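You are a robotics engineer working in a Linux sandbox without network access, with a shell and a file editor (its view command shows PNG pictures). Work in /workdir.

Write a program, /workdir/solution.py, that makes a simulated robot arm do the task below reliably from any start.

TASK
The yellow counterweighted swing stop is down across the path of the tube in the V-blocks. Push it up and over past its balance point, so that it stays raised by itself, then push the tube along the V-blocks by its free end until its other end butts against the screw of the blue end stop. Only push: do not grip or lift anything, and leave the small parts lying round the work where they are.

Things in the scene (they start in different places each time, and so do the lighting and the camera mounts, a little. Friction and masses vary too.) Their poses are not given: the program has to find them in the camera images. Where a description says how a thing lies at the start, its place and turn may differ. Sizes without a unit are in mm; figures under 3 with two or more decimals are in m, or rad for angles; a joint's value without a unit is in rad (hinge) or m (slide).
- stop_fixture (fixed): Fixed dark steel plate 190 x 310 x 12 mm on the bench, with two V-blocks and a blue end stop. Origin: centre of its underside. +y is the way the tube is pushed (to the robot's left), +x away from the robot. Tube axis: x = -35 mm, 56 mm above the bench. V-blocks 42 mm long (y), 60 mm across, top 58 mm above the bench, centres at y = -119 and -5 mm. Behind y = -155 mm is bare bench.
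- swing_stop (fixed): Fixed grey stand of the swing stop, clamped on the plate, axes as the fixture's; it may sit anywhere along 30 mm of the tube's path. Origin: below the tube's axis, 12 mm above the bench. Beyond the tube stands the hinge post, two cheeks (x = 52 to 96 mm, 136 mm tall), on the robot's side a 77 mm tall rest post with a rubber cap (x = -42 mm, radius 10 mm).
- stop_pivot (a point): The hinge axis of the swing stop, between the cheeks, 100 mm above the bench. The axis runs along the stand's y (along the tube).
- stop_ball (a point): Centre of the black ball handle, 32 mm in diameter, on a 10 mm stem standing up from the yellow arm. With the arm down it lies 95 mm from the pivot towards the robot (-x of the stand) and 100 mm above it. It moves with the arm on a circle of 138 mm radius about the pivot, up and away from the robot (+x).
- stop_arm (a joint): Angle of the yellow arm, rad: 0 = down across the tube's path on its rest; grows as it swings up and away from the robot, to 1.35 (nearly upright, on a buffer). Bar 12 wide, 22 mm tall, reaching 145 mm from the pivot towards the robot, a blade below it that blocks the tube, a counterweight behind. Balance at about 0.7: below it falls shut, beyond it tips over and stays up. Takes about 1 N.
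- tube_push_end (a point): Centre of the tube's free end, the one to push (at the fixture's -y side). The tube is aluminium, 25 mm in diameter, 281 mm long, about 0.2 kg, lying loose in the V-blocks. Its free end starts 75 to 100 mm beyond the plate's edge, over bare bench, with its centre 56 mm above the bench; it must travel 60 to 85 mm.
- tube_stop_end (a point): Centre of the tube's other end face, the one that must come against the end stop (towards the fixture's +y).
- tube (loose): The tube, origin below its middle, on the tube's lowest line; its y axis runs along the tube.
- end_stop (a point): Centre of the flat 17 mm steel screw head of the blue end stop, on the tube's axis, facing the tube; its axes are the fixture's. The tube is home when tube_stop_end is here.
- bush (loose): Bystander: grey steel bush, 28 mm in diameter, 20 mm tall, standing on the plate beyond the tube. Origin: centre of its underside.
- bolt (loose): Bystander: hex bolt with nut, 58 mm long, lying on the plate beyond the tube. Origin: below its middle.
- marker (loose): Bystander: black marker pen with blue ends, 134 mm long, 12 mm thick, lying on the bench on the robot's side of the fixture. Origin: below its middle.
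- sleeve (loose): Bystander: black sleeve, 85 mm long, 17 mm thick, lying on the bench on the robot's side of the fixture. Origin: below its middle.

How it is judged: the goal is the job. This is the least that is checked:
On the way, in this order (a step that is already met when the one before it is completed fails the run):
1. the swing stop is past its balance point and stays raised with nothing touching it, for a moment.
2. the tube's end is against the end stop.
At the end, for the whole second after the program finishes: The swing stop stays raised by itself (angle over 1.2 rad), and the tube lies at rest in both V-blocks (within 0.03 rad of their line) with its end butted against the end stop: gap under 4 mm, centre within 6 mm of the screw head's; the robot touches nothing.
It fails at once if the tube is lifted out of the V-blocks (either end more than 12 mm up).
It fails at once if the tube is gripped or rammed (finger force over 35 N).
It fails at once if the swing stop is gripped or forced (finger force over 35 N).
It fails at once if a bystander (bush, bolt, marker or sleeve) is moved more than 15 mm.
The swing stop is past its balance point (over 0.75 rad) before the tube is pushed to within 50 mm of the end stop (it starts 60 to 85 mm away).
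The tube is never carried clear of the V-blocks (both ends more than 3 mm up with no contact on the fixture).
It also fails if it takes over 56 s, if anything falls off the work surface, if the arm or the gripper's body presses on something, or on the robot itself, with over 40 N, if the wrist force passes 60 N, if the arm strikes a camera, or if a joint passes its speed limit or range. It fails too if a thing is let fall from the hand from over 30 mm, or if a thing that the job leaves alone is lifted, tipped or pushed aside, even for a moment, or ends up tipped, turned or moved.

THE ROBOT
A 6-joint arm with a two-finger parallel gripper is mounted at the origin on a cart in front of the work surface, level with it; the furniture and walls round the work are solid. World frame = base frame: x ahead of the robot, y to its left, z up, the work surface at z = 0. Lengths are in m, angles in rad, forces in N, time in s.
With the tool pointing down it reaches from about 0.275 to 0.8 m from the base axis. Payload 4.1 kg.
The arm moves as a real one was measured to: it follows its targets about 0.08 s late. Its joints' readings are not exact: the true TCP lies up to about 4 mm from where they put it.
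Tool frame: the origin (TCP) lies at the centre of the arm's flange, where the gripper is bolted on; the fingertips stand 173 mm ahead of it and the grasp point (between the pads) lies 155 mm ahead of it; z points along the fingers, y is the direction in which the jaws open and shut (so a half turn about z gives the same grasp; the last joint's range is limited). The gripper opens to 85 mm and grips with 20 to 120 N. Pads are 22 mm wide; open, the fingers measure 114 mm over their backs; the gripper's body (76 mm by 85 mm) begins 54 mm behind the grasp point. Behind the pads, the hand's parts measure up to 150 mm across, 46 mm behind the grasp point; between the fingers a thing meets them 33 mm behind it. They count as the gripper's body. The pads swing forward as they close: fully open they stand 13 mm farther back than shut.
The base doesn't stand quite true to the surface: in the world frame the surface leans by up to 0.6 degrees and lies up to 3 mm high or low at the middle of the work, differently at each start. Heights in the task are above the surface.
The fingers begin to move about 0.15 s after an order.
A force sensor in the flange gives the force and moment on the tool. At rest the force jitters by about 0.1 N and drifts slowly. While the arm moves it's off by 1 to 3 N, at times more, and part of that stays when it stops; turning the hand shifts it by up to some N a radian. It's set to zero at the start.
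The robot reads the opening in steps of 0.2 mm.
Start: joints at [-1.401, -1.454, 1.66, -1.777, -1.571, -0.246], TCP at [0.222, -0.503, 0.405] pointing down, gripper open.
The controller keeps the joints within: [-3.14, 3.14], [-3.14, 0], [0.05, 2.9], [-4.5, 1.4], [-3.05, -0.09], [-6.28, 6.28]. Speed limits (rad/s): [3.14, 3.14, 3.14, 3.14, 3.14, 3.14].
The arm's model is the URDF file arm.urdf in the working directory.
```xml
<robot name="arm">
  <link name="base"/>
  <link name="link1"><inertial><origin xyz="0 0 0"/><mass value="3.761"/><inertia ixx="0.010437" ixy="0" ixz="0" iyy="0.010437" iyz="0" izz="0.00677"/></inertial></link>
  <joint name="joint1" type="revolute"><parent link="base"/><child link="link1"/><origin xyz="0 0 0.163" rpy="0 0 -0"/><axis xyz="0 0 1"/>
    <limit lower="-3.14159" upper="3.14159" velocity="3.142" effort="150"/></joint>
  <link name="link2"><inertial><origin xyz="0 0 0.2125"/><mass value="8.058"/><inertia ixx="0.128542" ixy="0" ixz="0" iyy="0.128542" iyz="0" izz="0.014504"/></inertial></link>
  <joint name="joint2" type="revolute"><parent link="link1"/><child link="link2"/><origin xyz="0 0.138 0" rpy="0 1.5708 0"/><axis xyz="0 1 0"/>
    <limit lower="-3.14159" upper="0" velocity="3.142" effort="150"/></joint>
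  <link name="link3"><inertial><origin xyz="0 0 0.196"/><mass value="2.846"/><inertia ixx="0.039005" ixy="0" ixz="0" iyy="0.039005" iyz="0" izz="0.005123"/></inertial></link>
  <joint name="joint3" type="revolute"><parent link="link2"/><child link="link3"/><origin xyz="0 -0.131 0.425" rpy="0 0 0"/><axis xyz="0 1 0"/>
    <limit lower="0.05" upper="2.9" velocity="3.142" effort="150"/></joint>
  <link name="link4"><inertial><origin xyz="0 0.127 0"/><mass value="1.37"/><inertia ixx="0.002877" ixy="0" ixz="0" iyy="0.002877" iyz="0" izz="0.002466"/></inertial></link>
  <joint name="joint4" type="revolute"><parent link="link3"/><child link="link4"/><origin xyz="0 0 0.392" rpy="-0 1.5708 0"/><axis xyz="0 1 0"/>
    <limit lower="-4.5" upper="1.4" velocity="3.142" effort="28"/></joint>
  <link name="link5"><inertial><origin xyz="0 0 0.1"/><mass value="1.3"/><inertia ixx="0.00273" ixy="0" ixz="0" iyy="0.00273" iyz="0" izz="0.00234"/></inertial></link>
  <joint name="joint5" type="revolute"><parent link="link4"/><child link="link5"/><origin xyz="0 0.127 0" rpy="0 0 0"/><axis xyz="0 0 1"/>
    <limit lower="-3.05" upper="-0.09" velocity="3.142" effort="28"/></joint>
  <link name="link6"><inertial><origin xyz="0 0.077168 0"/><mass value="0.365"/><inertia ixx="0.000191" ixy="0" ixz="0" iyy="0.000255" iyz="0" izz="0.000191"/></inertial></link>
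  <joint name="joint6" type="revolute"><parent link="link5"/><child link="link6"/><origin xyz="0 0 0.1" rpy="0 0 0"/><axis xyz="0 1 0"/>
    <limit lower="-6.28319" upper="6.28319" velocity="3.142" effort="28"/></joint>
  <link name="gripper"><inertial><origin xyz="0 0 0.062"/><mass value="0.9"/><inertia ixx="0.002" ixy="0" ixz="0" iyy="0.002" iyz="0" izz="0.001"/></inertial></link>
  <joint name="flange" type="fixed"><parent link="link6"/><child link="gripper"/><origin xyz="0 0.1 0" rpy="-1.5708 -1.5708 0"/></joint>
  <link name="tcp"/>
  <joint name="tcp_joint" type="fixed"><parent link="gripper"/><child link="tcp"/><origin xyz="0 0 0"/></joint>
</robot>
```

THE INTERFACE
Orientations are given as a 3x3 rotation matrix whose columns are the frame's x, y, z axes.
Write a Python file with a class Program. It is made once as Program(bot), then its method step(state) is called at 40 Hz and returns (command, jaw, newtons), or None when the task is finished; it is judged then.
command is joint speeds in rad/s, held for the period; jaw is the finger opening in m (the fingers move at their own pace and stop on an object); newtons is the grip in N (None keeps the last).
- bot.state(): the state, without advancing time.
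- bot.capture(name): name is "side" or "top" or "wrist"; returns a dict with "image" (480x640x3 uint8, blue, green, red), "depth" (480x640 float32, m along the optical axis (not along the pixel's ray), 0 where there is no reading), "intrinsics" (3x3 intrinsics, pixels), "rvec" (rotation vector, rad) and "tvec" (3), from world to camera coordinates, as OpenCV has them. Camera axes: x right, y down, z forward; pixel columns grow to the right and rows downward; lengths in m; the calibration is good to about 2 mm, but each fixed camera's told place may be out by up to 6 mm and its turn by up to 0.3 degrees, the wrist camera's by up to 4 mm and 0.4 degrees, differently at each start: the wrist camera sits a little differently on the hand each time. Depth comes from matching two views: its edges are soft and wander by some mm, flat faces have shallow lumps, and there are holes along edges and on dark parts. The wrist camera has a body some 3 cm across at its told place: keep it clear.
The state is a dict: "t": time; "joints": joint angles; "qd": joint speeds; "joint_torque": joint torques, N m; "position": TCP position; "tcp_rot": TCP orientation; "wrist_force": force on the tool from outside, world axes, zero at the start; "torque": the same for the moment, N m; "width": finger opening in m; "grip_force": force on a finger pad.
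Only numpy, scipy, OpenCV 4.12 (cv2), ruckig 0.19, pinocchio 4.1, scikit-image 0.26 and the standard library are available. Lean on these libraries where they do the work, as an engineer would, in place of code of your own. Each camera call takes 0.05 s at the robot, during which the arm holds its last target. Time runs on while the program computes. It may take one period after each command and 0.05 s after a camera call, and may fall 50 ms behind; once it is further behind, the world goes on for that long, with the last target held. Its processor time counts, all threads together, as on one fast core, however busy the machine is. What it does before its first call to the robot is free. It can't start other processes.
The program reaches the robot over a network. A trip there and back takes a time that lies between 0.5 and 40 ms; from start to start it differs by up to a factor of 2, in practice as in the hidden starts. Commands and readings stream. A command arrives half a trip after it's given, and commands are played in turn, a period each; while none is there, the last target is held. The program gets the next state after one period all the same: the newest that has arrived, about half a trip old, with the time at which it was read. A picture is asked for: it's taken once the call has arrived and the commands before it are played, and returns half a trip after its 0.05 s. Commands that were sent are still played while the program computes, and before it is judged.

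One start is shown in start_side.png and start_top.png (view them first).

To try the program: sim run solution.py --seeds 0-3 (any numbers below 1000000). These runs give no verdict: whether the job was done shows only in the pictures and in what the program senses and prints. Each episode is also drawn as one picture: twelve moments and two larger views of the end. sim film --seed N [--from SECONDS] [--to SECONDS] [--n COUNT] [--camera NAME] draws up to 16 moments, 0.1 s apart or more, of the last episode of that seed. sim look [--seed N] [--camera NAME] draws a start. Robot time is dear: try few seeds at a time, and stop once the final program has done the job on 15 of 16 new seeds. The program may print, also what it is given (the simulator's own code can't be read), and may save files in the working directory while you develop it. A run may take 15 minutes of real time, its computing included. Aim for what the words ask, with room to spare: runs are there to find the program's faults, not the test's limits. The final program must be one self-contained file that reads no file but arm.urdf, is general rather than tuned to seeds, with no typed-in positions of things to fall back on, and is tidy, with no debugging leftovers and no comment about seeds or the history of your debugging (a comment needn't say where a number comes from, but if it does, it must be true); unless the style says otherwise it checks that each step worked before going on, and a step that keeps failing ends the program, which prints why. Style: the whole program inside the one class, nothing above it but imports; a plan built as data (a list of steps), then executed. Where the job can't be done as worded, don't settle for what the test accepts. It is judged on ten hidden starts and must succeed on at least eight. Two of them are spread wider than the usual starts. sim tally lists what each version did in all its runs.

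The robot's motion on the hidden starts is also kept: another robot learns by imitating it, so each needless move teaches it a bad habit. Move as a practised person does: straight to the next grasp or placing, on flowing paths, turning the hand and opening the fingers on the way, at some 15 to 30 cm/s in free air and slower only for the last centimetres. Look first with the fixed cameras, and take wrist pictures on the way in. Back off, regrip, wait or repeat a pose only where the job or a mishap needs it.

View /workdir/start_side.png

View /workdir/start_top.png

```bash
cd /workdir; ls -la; sim --help; cat arm.urdf | head -5; nproc; python3 -V
```

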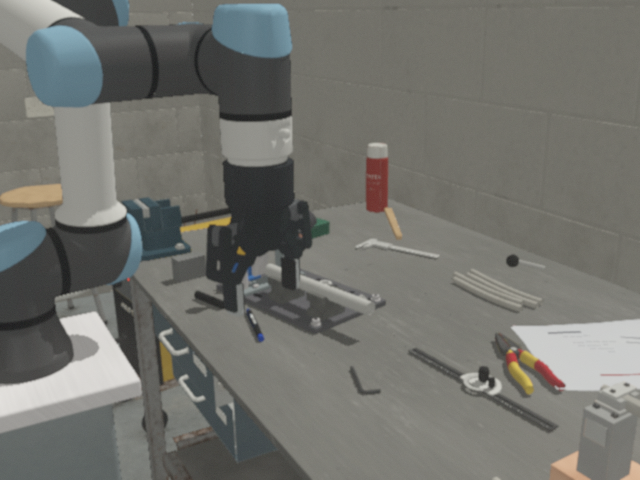

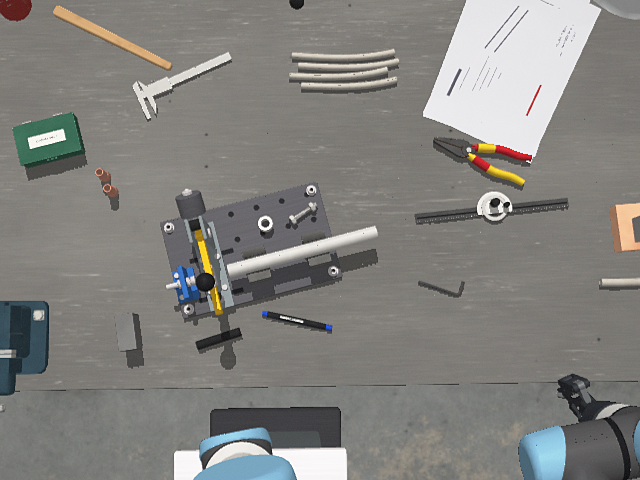

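```text
total 848
drwxr-xr-x  3 agent agent   4096 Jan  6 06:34 .
drwxr-xr-x 23 root  root    4096 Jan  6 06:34 ..
-rw-r--r--  1 agent agent   2848 Jan  1  1970 arm.urdf
drwxr-xr-x  2 agent agent   4096 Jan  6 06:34 pics
-rw-r--r--  1 agent agent 393421 Jan  1  1970 start_side.png
-rw-r--r--  1 agent agent 453458 Jan  1  1970 start_top.png
usage: sim [-h] {run,look,film,tally} ...

positional arguments:
  {run,look,film,tally}

options:
  -h, --help            show this help message and exit
<robot name="arm">
  <link name="base"/>
  <link name="link1"><inertial><origin xyz="0 0 0"/><mass value="3.761"/><inertia ixx="0.010437" ixy="0" ixz="0" iyy="0.010437" iyz="0" izz="0.00677"/></inertial></link>
  <joint name="joint1" type="revolute"><parent link="base"/><child link="link1"/><origin xyz="0 0 0.163" rpy="0 0 -0"/><axis xyz="0 0 1"/>
    <limit lower="-3.14159" upper="3.14159" velocity="3.142" effort="150"/></joint>
4
Python 3.13.15
```

```bash
cd /workdir; for c in run look film tally; do sim $c --help; done; ls pics; sim tally; for s in 1 2 3; do sim look --seed $s --camera top; done; sim look --seed 1 --camera wrist
```

```text
usage: sim run [-h] [--seeds SEEDS] [--film] program

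positional arguments:
  program

options:
  -h, --help     show this help message and exit
  --seeds SEEDS
  --film
usage: sim look [-h] [--seed SEED] [--camera CAMERA]

options:
  -h, --help       show this help message and exit
  --seed SEED
  --camera CAMERA
usage: sim film [-h] [--seed SEED] [--from START] [--to STOP] [--n N]
                [--camera CAMERA]

options:
  -h, --help       show this help message and exit
  --seed SEED
  --from START
  --to STOP
  --n N
  --camera CAMERA
usage: sim tally [-h] [program]

positional arguments:
  program

options:
  -h, --help  show this help message and exit
no runs yet
picture: /workdir/pics/look_1.png
picture: /workdir/pics/look_2.png
picture: /workdir/pics/look_3.png
picture: /workdir/pics/look_4.png
```

View /workdir/pics/look_1.png

View /workdir/pics/look_2.png

View /workdir/pics/look_3.png

View /workdir/pics/look_4.png

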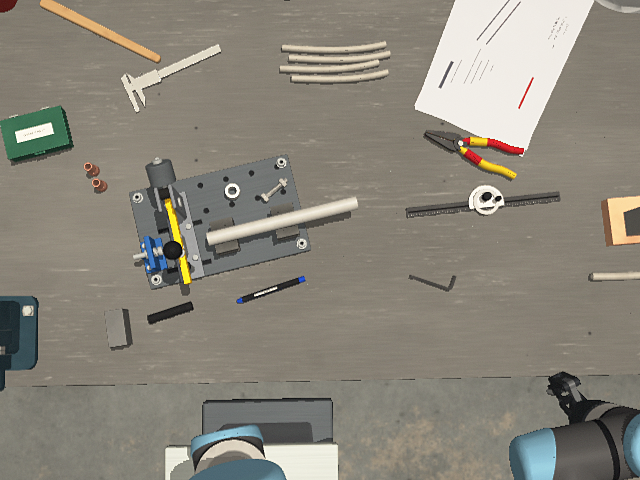

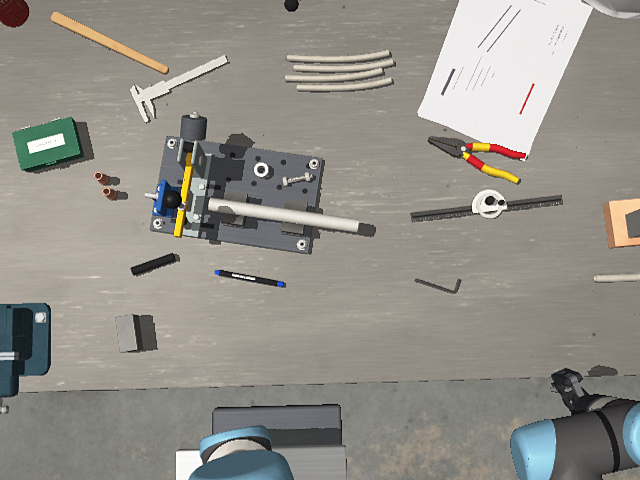

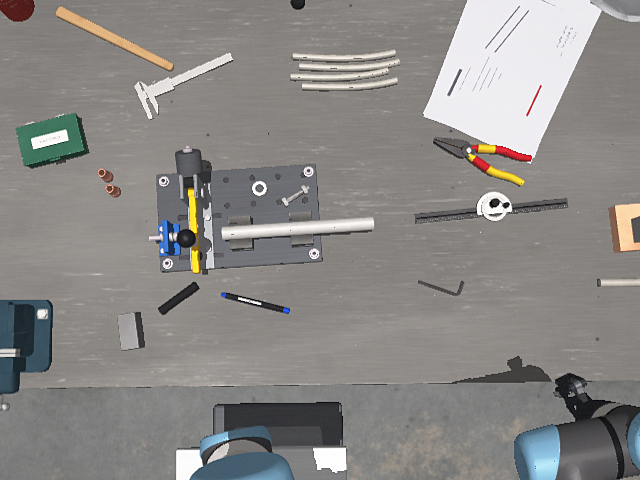

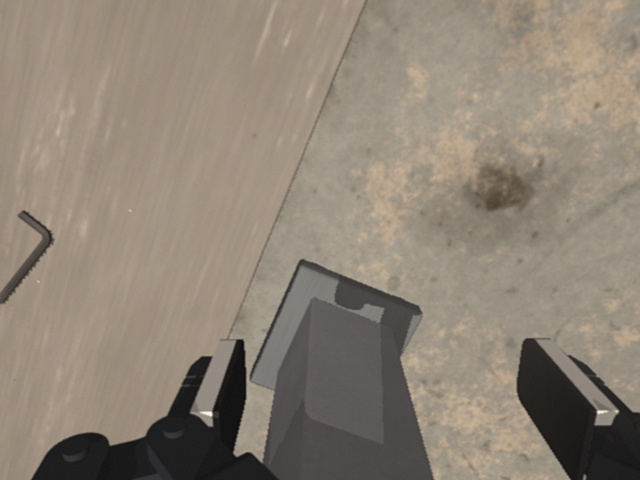

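```bash
cd /workdir; mkdir -p dev data; cat > dev/grab.py <<'E'
import pickle, time, os, glob
import numpy as np
class Program:
    def __init__(self, bot):
        d={n:bot.capture(n) for n in ("top","side","wrist")}
        d['top2']=bot.capture('top')
        d['state']=bot.state()
        n=len(glob.glob('data/g*.pkl'))
        pickle.dump(d,open(f'data/g{n}_{os.getpid()}.pkl','wb'))
        print(n,os.getcwd(), d['state'])
    def step(self,s): return None
E
sim run dev/grab.py --seeds 0-3; ls data
```

```text
seed 0: ran (1.52 s)
  peaks (forces smoothed over 0.04 s; joint_speed as a share of its limit): {'wrist_N': 0.02, 'joint_speed': 0.0}
  printed:
    3 /workdir {'t': 0.2167, 'joints': array([-1.401132, -1.453404,  1.660032, -1.777296, -1.570824, -0.246072]), 'qd': array([ 0.00059466,  0.00076416, -0.00021619,  0.00016764,  0.00080092,
            0.00014172]), 'joint_torque': array([-8.41432526e-02, -2.77751348e+01, -2.26746875e+01, -2.52080950e+00,
            2.28237814e-02, -5.24687484e-03]), 'position': array([ 0.222143  , -0.50314105,  0.40463904]), 'tcp_rot': array([[ 4.03863644e-01, -9.14819192e-01, -4.89440318e-05],
           [-9.14819184e-01, -4.03863647e-01,  1.21811552e-04],
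           [-1.31202261e-04, -4.42031805e-06, -9.99999991e-01]]), 'wrist_force': array([-0.03799403,  0.05996452, -0.00560558]), 'torque': array([ 0.00083748, -0.00603946, -0.00126343]), 'grip_force': 0.0, 'width': 0.08541}
seed 1: ran (1.52 s)
  peaks (forces smoothed over 0.04 s; joint_speed as a share of its limit): {'wrist_N': 0.02, 'joint_speed': 0.0}
  printed:
    0 /workdir {'t': 0.2167, 'joints': array([-1.401108, -1.453476,  1.659948, -1.777296, -1.570824, -0.246156]), 'qd': array([-3.30530687e-04,  3.20812135e-04, -9.92030013e-05, -3.29074063e-04,
           -1.20841320e-03,  1.80856715e-04]), 'joint_torque': array([ 2.29662909e-01, -2.79548073e+01, -2.26952002e+01, -2.52107091e+00,
           -7.48901304e-03, -5.29498788e-03]), 'position': array([ 0.22215469, -0.5031335 ,  0.40471808]), 'tcp_rot': array([[ 4.03962444e-01, -9.14775570e-01, -2.26024303e-05],
           [-9.14775570e-01, -4.03962443e-01, -3.19490642e-05],
           [ 2.00956905e-05,  3.35823731e-05, -9.99999999e-01]]), 'wrist_force': array([0.01994811, 0.06204315, 0.15914548]), 'torque': array([ 0.00141303,  0.00381596, -0.00258295]), 'grip_force': 0.0, 'width': 0.08541}
seed 2: ran (1.52 s)
  peaks (forces smoothed over 0.04 s; joint_speed as a share of its limit): {'wrist_N': 0.03, 'joint_speed': 0.0}
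  printed:
    2 /workdir {'t': 0.2167, 'joints': array([-1.401132, -1.4535  ,  1.659996, -1.777356, -1.570788, -0.246084]), 'qd': array([ 0.00051916, -0.00047651, -0.00188903, -0.00129209, -0.00106846,
            0.0008589 ]), 'joint_torque': array([-1.81297201e-01, -2.77188617e+01, -2.27034848e+01, -2.52891804e+00,
           -7.13546335e-05, -2.04493878e-02]), 'position': array([ 0.22214474, -0.50312989,  0.40471366]), 'tcp_rot': array([[ 4.03874623e-01, -9.14814346e-01,  1.89585511e-05],
           [-9.14814344e-01, -4.03874624e-01, -6.13529616e-05],
           [ 6.37834472e-05,  7.43534971e-06, -9.99999998e-01]]), 'wrist_force': array([-0.02223479,  0.11443356,  0.06679305]), 'torque': array([-0.00334528,  0.00920749,  0.00521675]), 'grip_force': 0.0, 'width': 0.08541}
seed 3: ran (1.51 s)
  peaks (forces smoothed over 0.04 s; joint_speed as a share of its limit): {'wrist_N': 0.02, 'joint_speed': 0.0}
  printed:
    1 /workdir {'t': 0.2083, 'joints': array([-1.401096, -1.453524,  1.659996, -1.77732 , -1.570848, -0.246072]), 'qd': array([ 0.00078424,  0.00015435,  0.00042394, -0.00174006,  0.00034539,
           -0.00043706]), 'joint_torque': array([-2.86420482e-01, -2.79235949e+01, -2.26528899e+01, -2.49157412e+00,
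           -1.49026198e-03,  1.07884117e-02]), 'position': array([ 0.22215535, -0.50311364,  0.40472286]), 'tcp_rot': array([[ 4.03896578e-01, -9.14804652e-01, -4.22040093e-05],
           [-9.14804653e-01, -4.03896576e-01, -5.96578732e-05],
           [ 3.75292451e-05,  6.27040350e-05, -9.99999997e-01]]), 'wrist_force': array([-0.11810582,  0.02001705,  0.15240079]), 'torque': array([-0.00250344,  0.00512372, -0.0085254 ]), 'grip_force': 0.0, 'width': 0.08541}
4 run
g0_993.pkl
g1_992.pkl
g2_990.pkl
g3_991.pkl
```

```bash
cd /workdir; cat > dev/u.py <<'E'
import pickle,glob,cv2,numpy as np
np.set_printoptions(precision=4,suppress=True,linewidth=160)
def cloud(c):
    K=c['intrinsics'];d=c['depth'];R=cv2.Rodrigues(np.array(c['rvec'],float))[0];t=np.ravel(c['tvec'])
    v,u=np.indices(d.shape)
    P=np.stack([(u-K[0,2])/K[0,0]*d,(v-K[1,2])/K[1,1]*d,d],-1)
    W=(P-t)@R
    W[d==0]=np.nan
    return W
def campose(c):
    R=cv2.Rodrigues(np.array(c['rvec'],float))[0];t=np.ravel(c['tvec'])
    return R.T,-R.T@t
E
cat > dev/v.py <<'E'
from u import *
rows=[]
for f in sorted(glob.glob('data/g*.pkl')):
    d=pickle.load(open(f,'rb'))
    for n in('top','side','wrist'):
        R,p=campose(d[n]); print(n,p,R[:,2],d[n]['intrinsics'].ravel()[[0,2,4,5]])
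    s=d['state'];R,p=campose(d['wrist'])
    print(s['tcp_rot'].T@(p-s['position']));print(s['tcp_rot'].T@R)
    W=cloud(d['top'])
    z=np.nan_to_num(W[...,2],nan=-1)
    im=cv2.applyColorMap(np.clip((z+.01)/.23*255,0,255).astype('u1'),cv2.COLORMAP_TURBO);im[z==-1]=0
    rows.append(np.hstack([cv2.resize(a[110:350,120:400],None,fx=3,fy=3,interpolation=cv2.INTER_NEAREST) for a in(d['top']['image'],im)]))
cv2.imwrite('pics/a.png',np.vstack(rows[:2]));cv2.imwrite('pics/b.png',np.vstack(rows[2:]))
E
python3 dev/v.py; python3 -c "import matplotlib"
```

View /workdir/pics/a.png

View /workdir/pics/b.png

```text
top [ 0.3698 -0.0898  1.4357] [ 0.103  -0.0072 -0.9947] [760.8556 305.6129 760.8556 243.2377]
side [-0.086  -1.1791  0.581 ] [ 0.465   0.8122 -0.3523] [707.1783 319.5384 707.1783 250.6589]
wrist [ 0.2749 -0.5661  0.3725] [-0.1252  0.2818 -0.9513] [470.7889 321.061  470.7889 245.6322]
[ 0.0789 -0.0228  0.0323]
[[ 0.0007 -0.9512 -0.3084]
 [ 1.      0.0006  0.0007]
 [-0.0005 -0.3084  0.9512]]
top [ 0.345  -0.1027  1.4542] [ 0.1285  0.0055 -0.9917] [760.8556 305.6129 760.8556 243.2377]
side [-0.1144 -1.1885  0.5554] [ 0.479   0.8159 -0.3238] [707.1783 319.5384 707.1783 250.6589]
wrist [ 0.2749 -0.5661  0.3725] [-0.1252  0.2818 -0.9513] [470.7889 321.061  470.7889 245.6322]
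[ 0.0789 -0.0228  0.0323]
[[ 0.0008 -0.9512 -0.3084]
 [ 1.      0.0006  0.0007]
 [-0.0004 -0.3084  0.9512]]
top [ 0.3416 -0.1082  1.4624] [ 0.1336  0.0096 -0.991 ] [760.8556 305.6129 760.8556 243.2377]
side [-0.0867 -1.1884  0.5613] [ 0.4674  0.8292 -0.3066] [707.1783 319.5384 707.1783 250.6589]
wrist [ 0.2749 -0.5661  0.3725] [-0.1252  0.2818 -0.9513] [470.7889 321.061  470.7889 245.6322]
[ 0.0789 -0.0228  0.0323]
[[ 0.0008 -0.9512 -0.3085]
 [ 1.      0.0006  0.0007]
 [-0.0005 -0.3085  0.9512]]
top [ 0.3584 -0.0879  1.4418] [ 0.1355  0.0038 -0.9908] [760.8556 305.6129 760.8556 243.2377]
side [-0.1083 -1.1875  0.549 ] [ 0.4788  0.8208 -0.3115] [707.1783 319.5384 707.1783 250.6589]
wrist [ 0.2749 -0.5661  0.3725] [-0.1252  0.2818 -0.9513] [470.7889 321.061  470.7889 245.6322]
[ 0.0789 -0.0228  0.0322]
[[ 0.0008 -0.9513 -0.3083]
 [ 1.      0.0006  0.0007]
 [-0.0005 -0.3083  0.9513]]
Traceback (most recent call last):
  File "<string>", line 1, in <module>
    import matplotlib
ModuleNotFoundError: No module named 'matplotlib'
```

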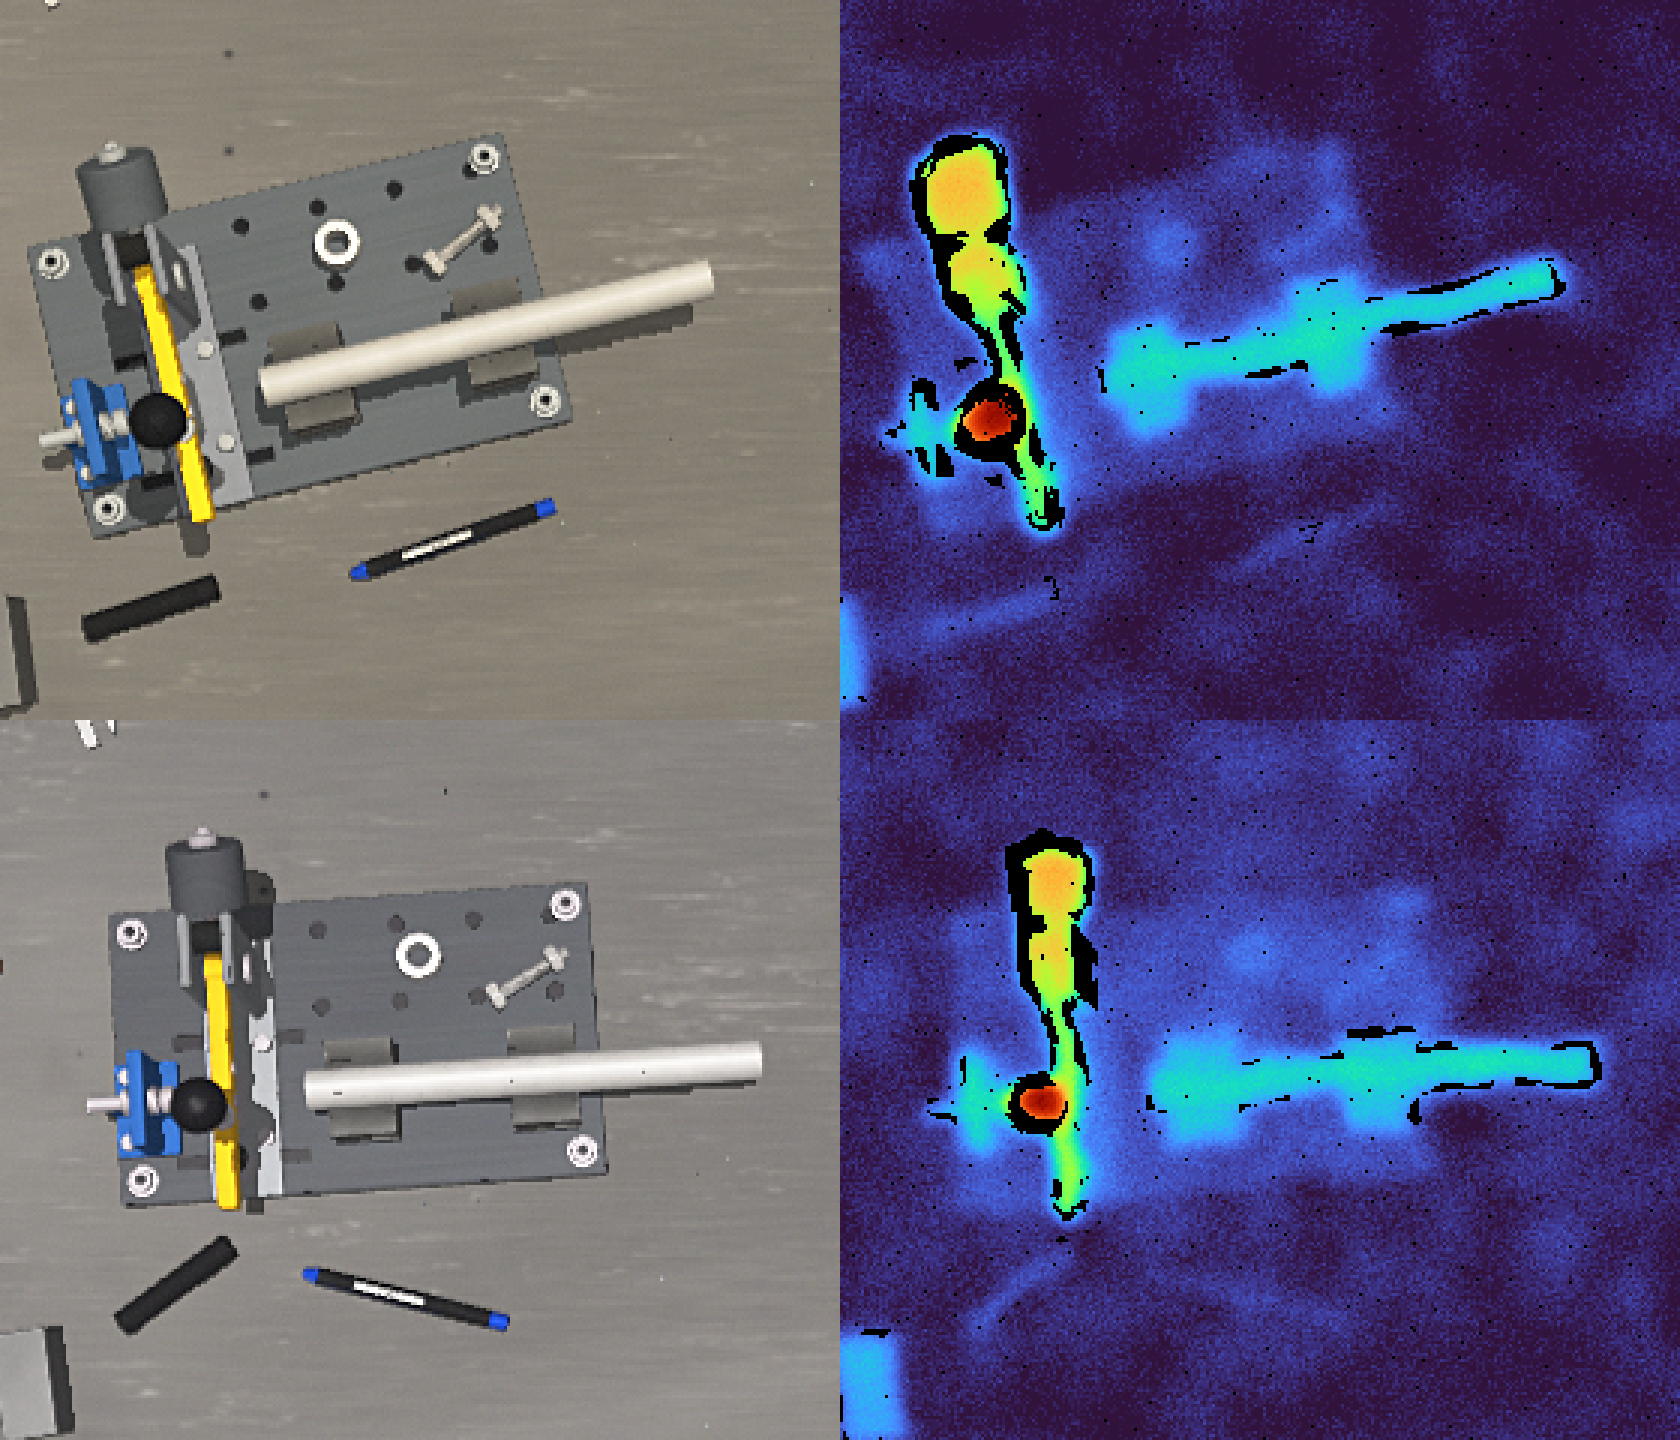

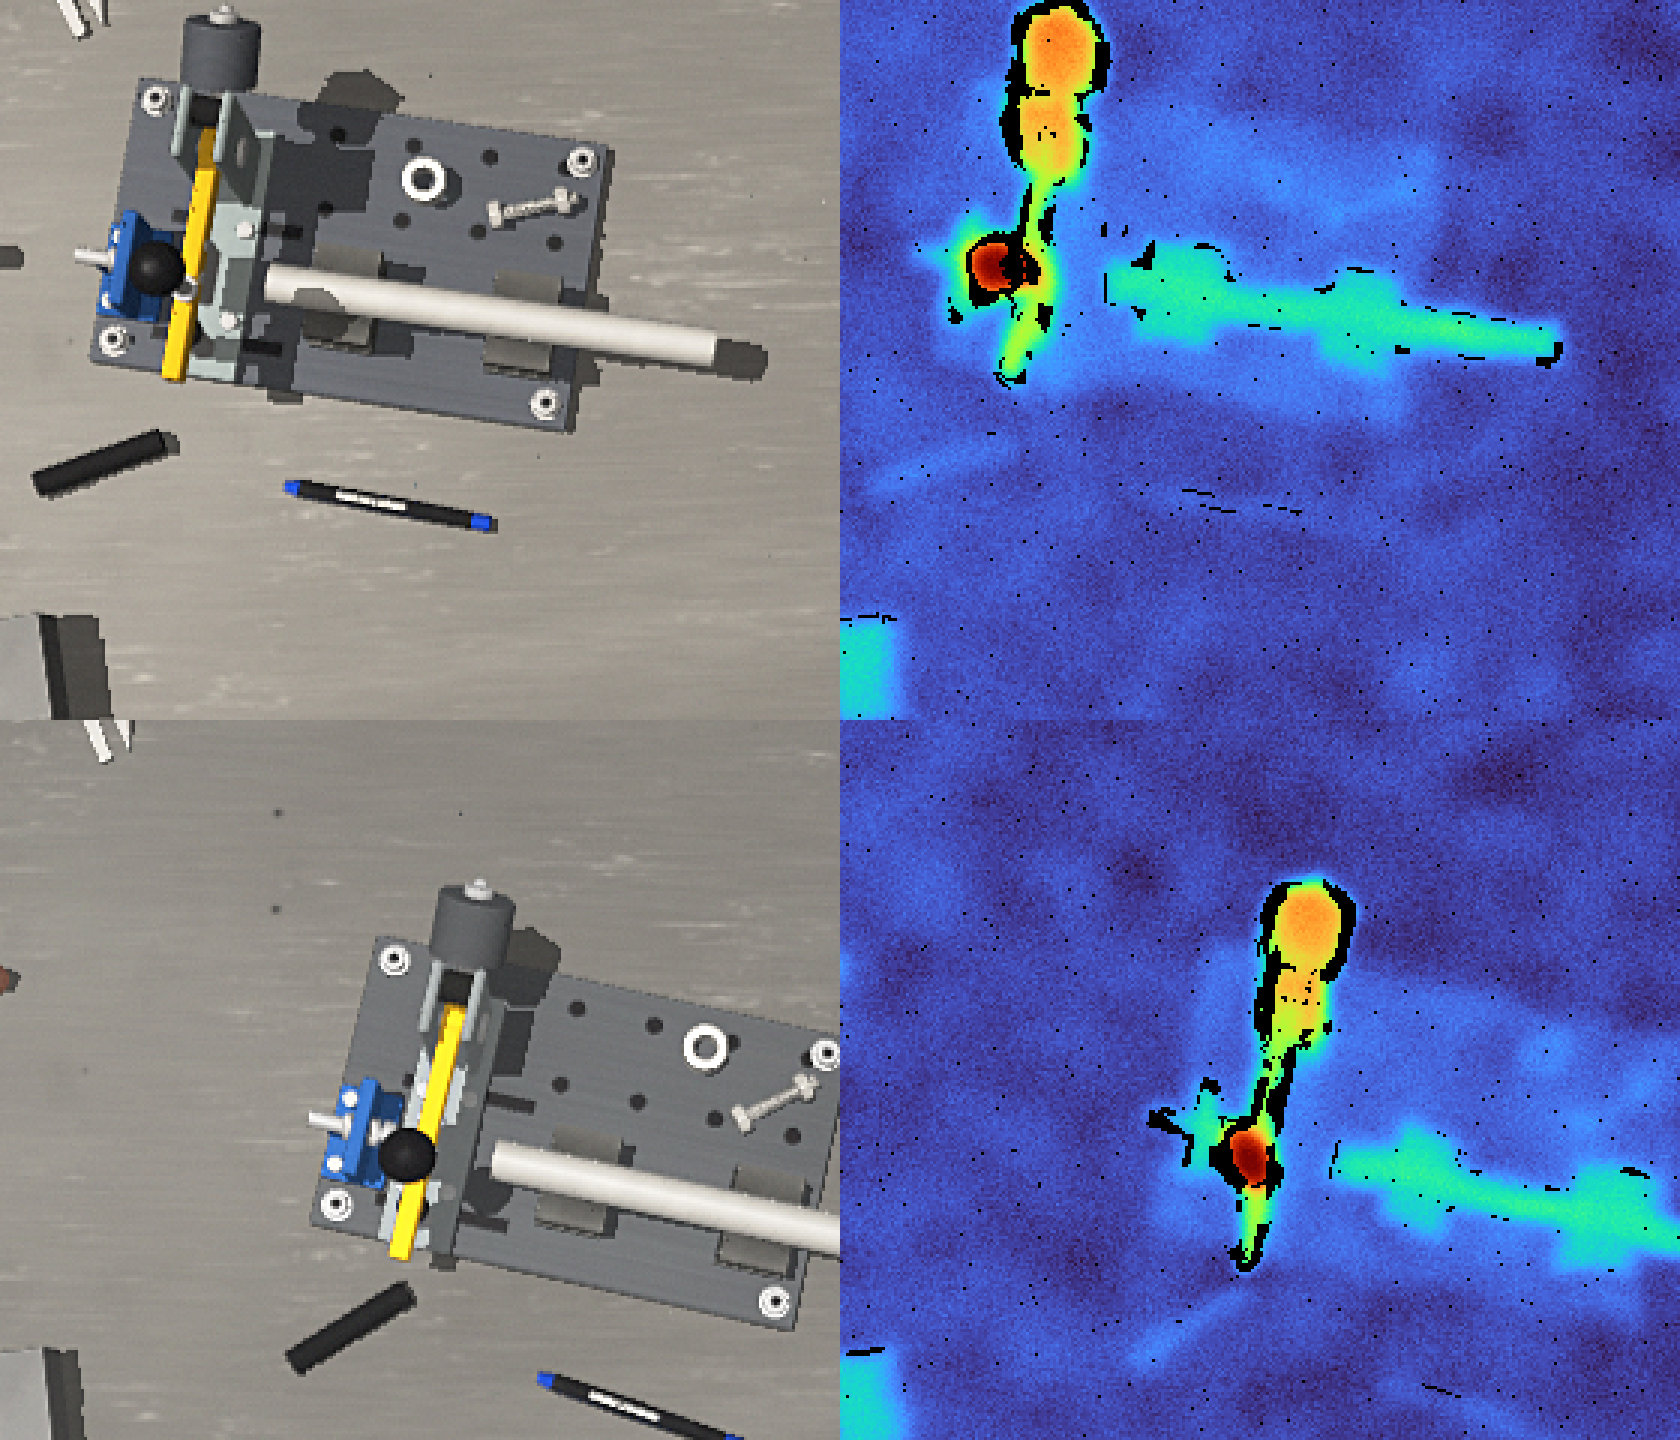

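```bash
cd /workdir; cat >> dev/u.py <<'E'
def proj(c,P):
    R,p=campose(c);K=c['intrinsics'];Q=(P-p)@R
    return Q[...,:2]/Q[...,2:]*[K[0,0],K[1,1]]+K[:2,2]
def drop(c,uv,z):
    R,p=campose(c);K=c['intrinsics'];uv=np.array(uv,float)
    r=np.concatenate([(uv-K[:2,2])/[K[0,0],K[1,1]],np.ones(uv.shape[:-1]+(1,))],-1)@R.T
    return p+r*((z-p[2])/r[...,2:])
def coarse(c):
    W=cloud(c);hsv=cv2.cvtColor(c['image'],cv2.COLOR_BGR2HSV)
    m=(cv2.inRange(hsv,(18,140,80),(35,255,255))>0)&(W[...,2]>.06)&(W[...,2]<.15)
    v,u=np.nonzero(m);P=drop(c,np.c_[u,v],.108)
    vx,vy,x0,y0=cv2.fitLine(P[:,:2].astype('f4'),cv2.DIST_HUBER,0,.001,.001).ravel()
    ex=np.array([vx,vy,0])*np.sign(vx);ey=np.cross([0,0,1],ex)
    b=(W[...,2]>.18)&(W[...,2]<.25)&(np.linalg.norm(W[...,:2]-[x0,y0],axis=-1)<.07)
    v,u=np.nonzero(b);ball=drop(c,[u.mean(),v.mean()],.2)
    return ball,ex,ey,m.sum(),b.sum()
E
cat > dev/v2.py <<'E'
from u import *
rows=[]
for f in sorted(glob.glob('data/g*.pkl')):
    d=pickle.load(open(f,'rb'));c=d['top']
    ball,ex,ey,a,b=coarse(c);print(ball,np.degrees(np.arctan2(ex[1],ex[0])),a,b)
    X,Y=np.meshgrid(np.arange(.2,-.08,-.0007),np.arange(.12,-.38,-.0007),indexing='ij')
    r=[]
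    for z in(.012,.056):
        P=ball*[1,1,0]+X[...,None]*ex+Y[...,None]*ey+[0,0,z]
        im=cv2.remap(c['image'],proj(c,P).astype('f4'),None,cv2.INTER_CUBIC)
        cv2.drawMarker(im,(int(.12/.0007),int(.2/.0007)),(0,0,255));r.append(im)
    rows.append(np.hstack(r))
cv2.imwrite('pics/a.png',np.vstack(rows))
E
python3 dev/v2.py
```

View /workdir/pics/a.png

```text
[0.4922 0.1219 0.2   ] 13.053581847181642 394 130
[0.5209 0.1016 0.2   ] 4.091685918156616 467 95
[0.5956 0.1306 0.2   ] -8.71416979754817 448 129
[ 0.5075 -0.0017  0.2   ] -10.671202401279453 325 142
```

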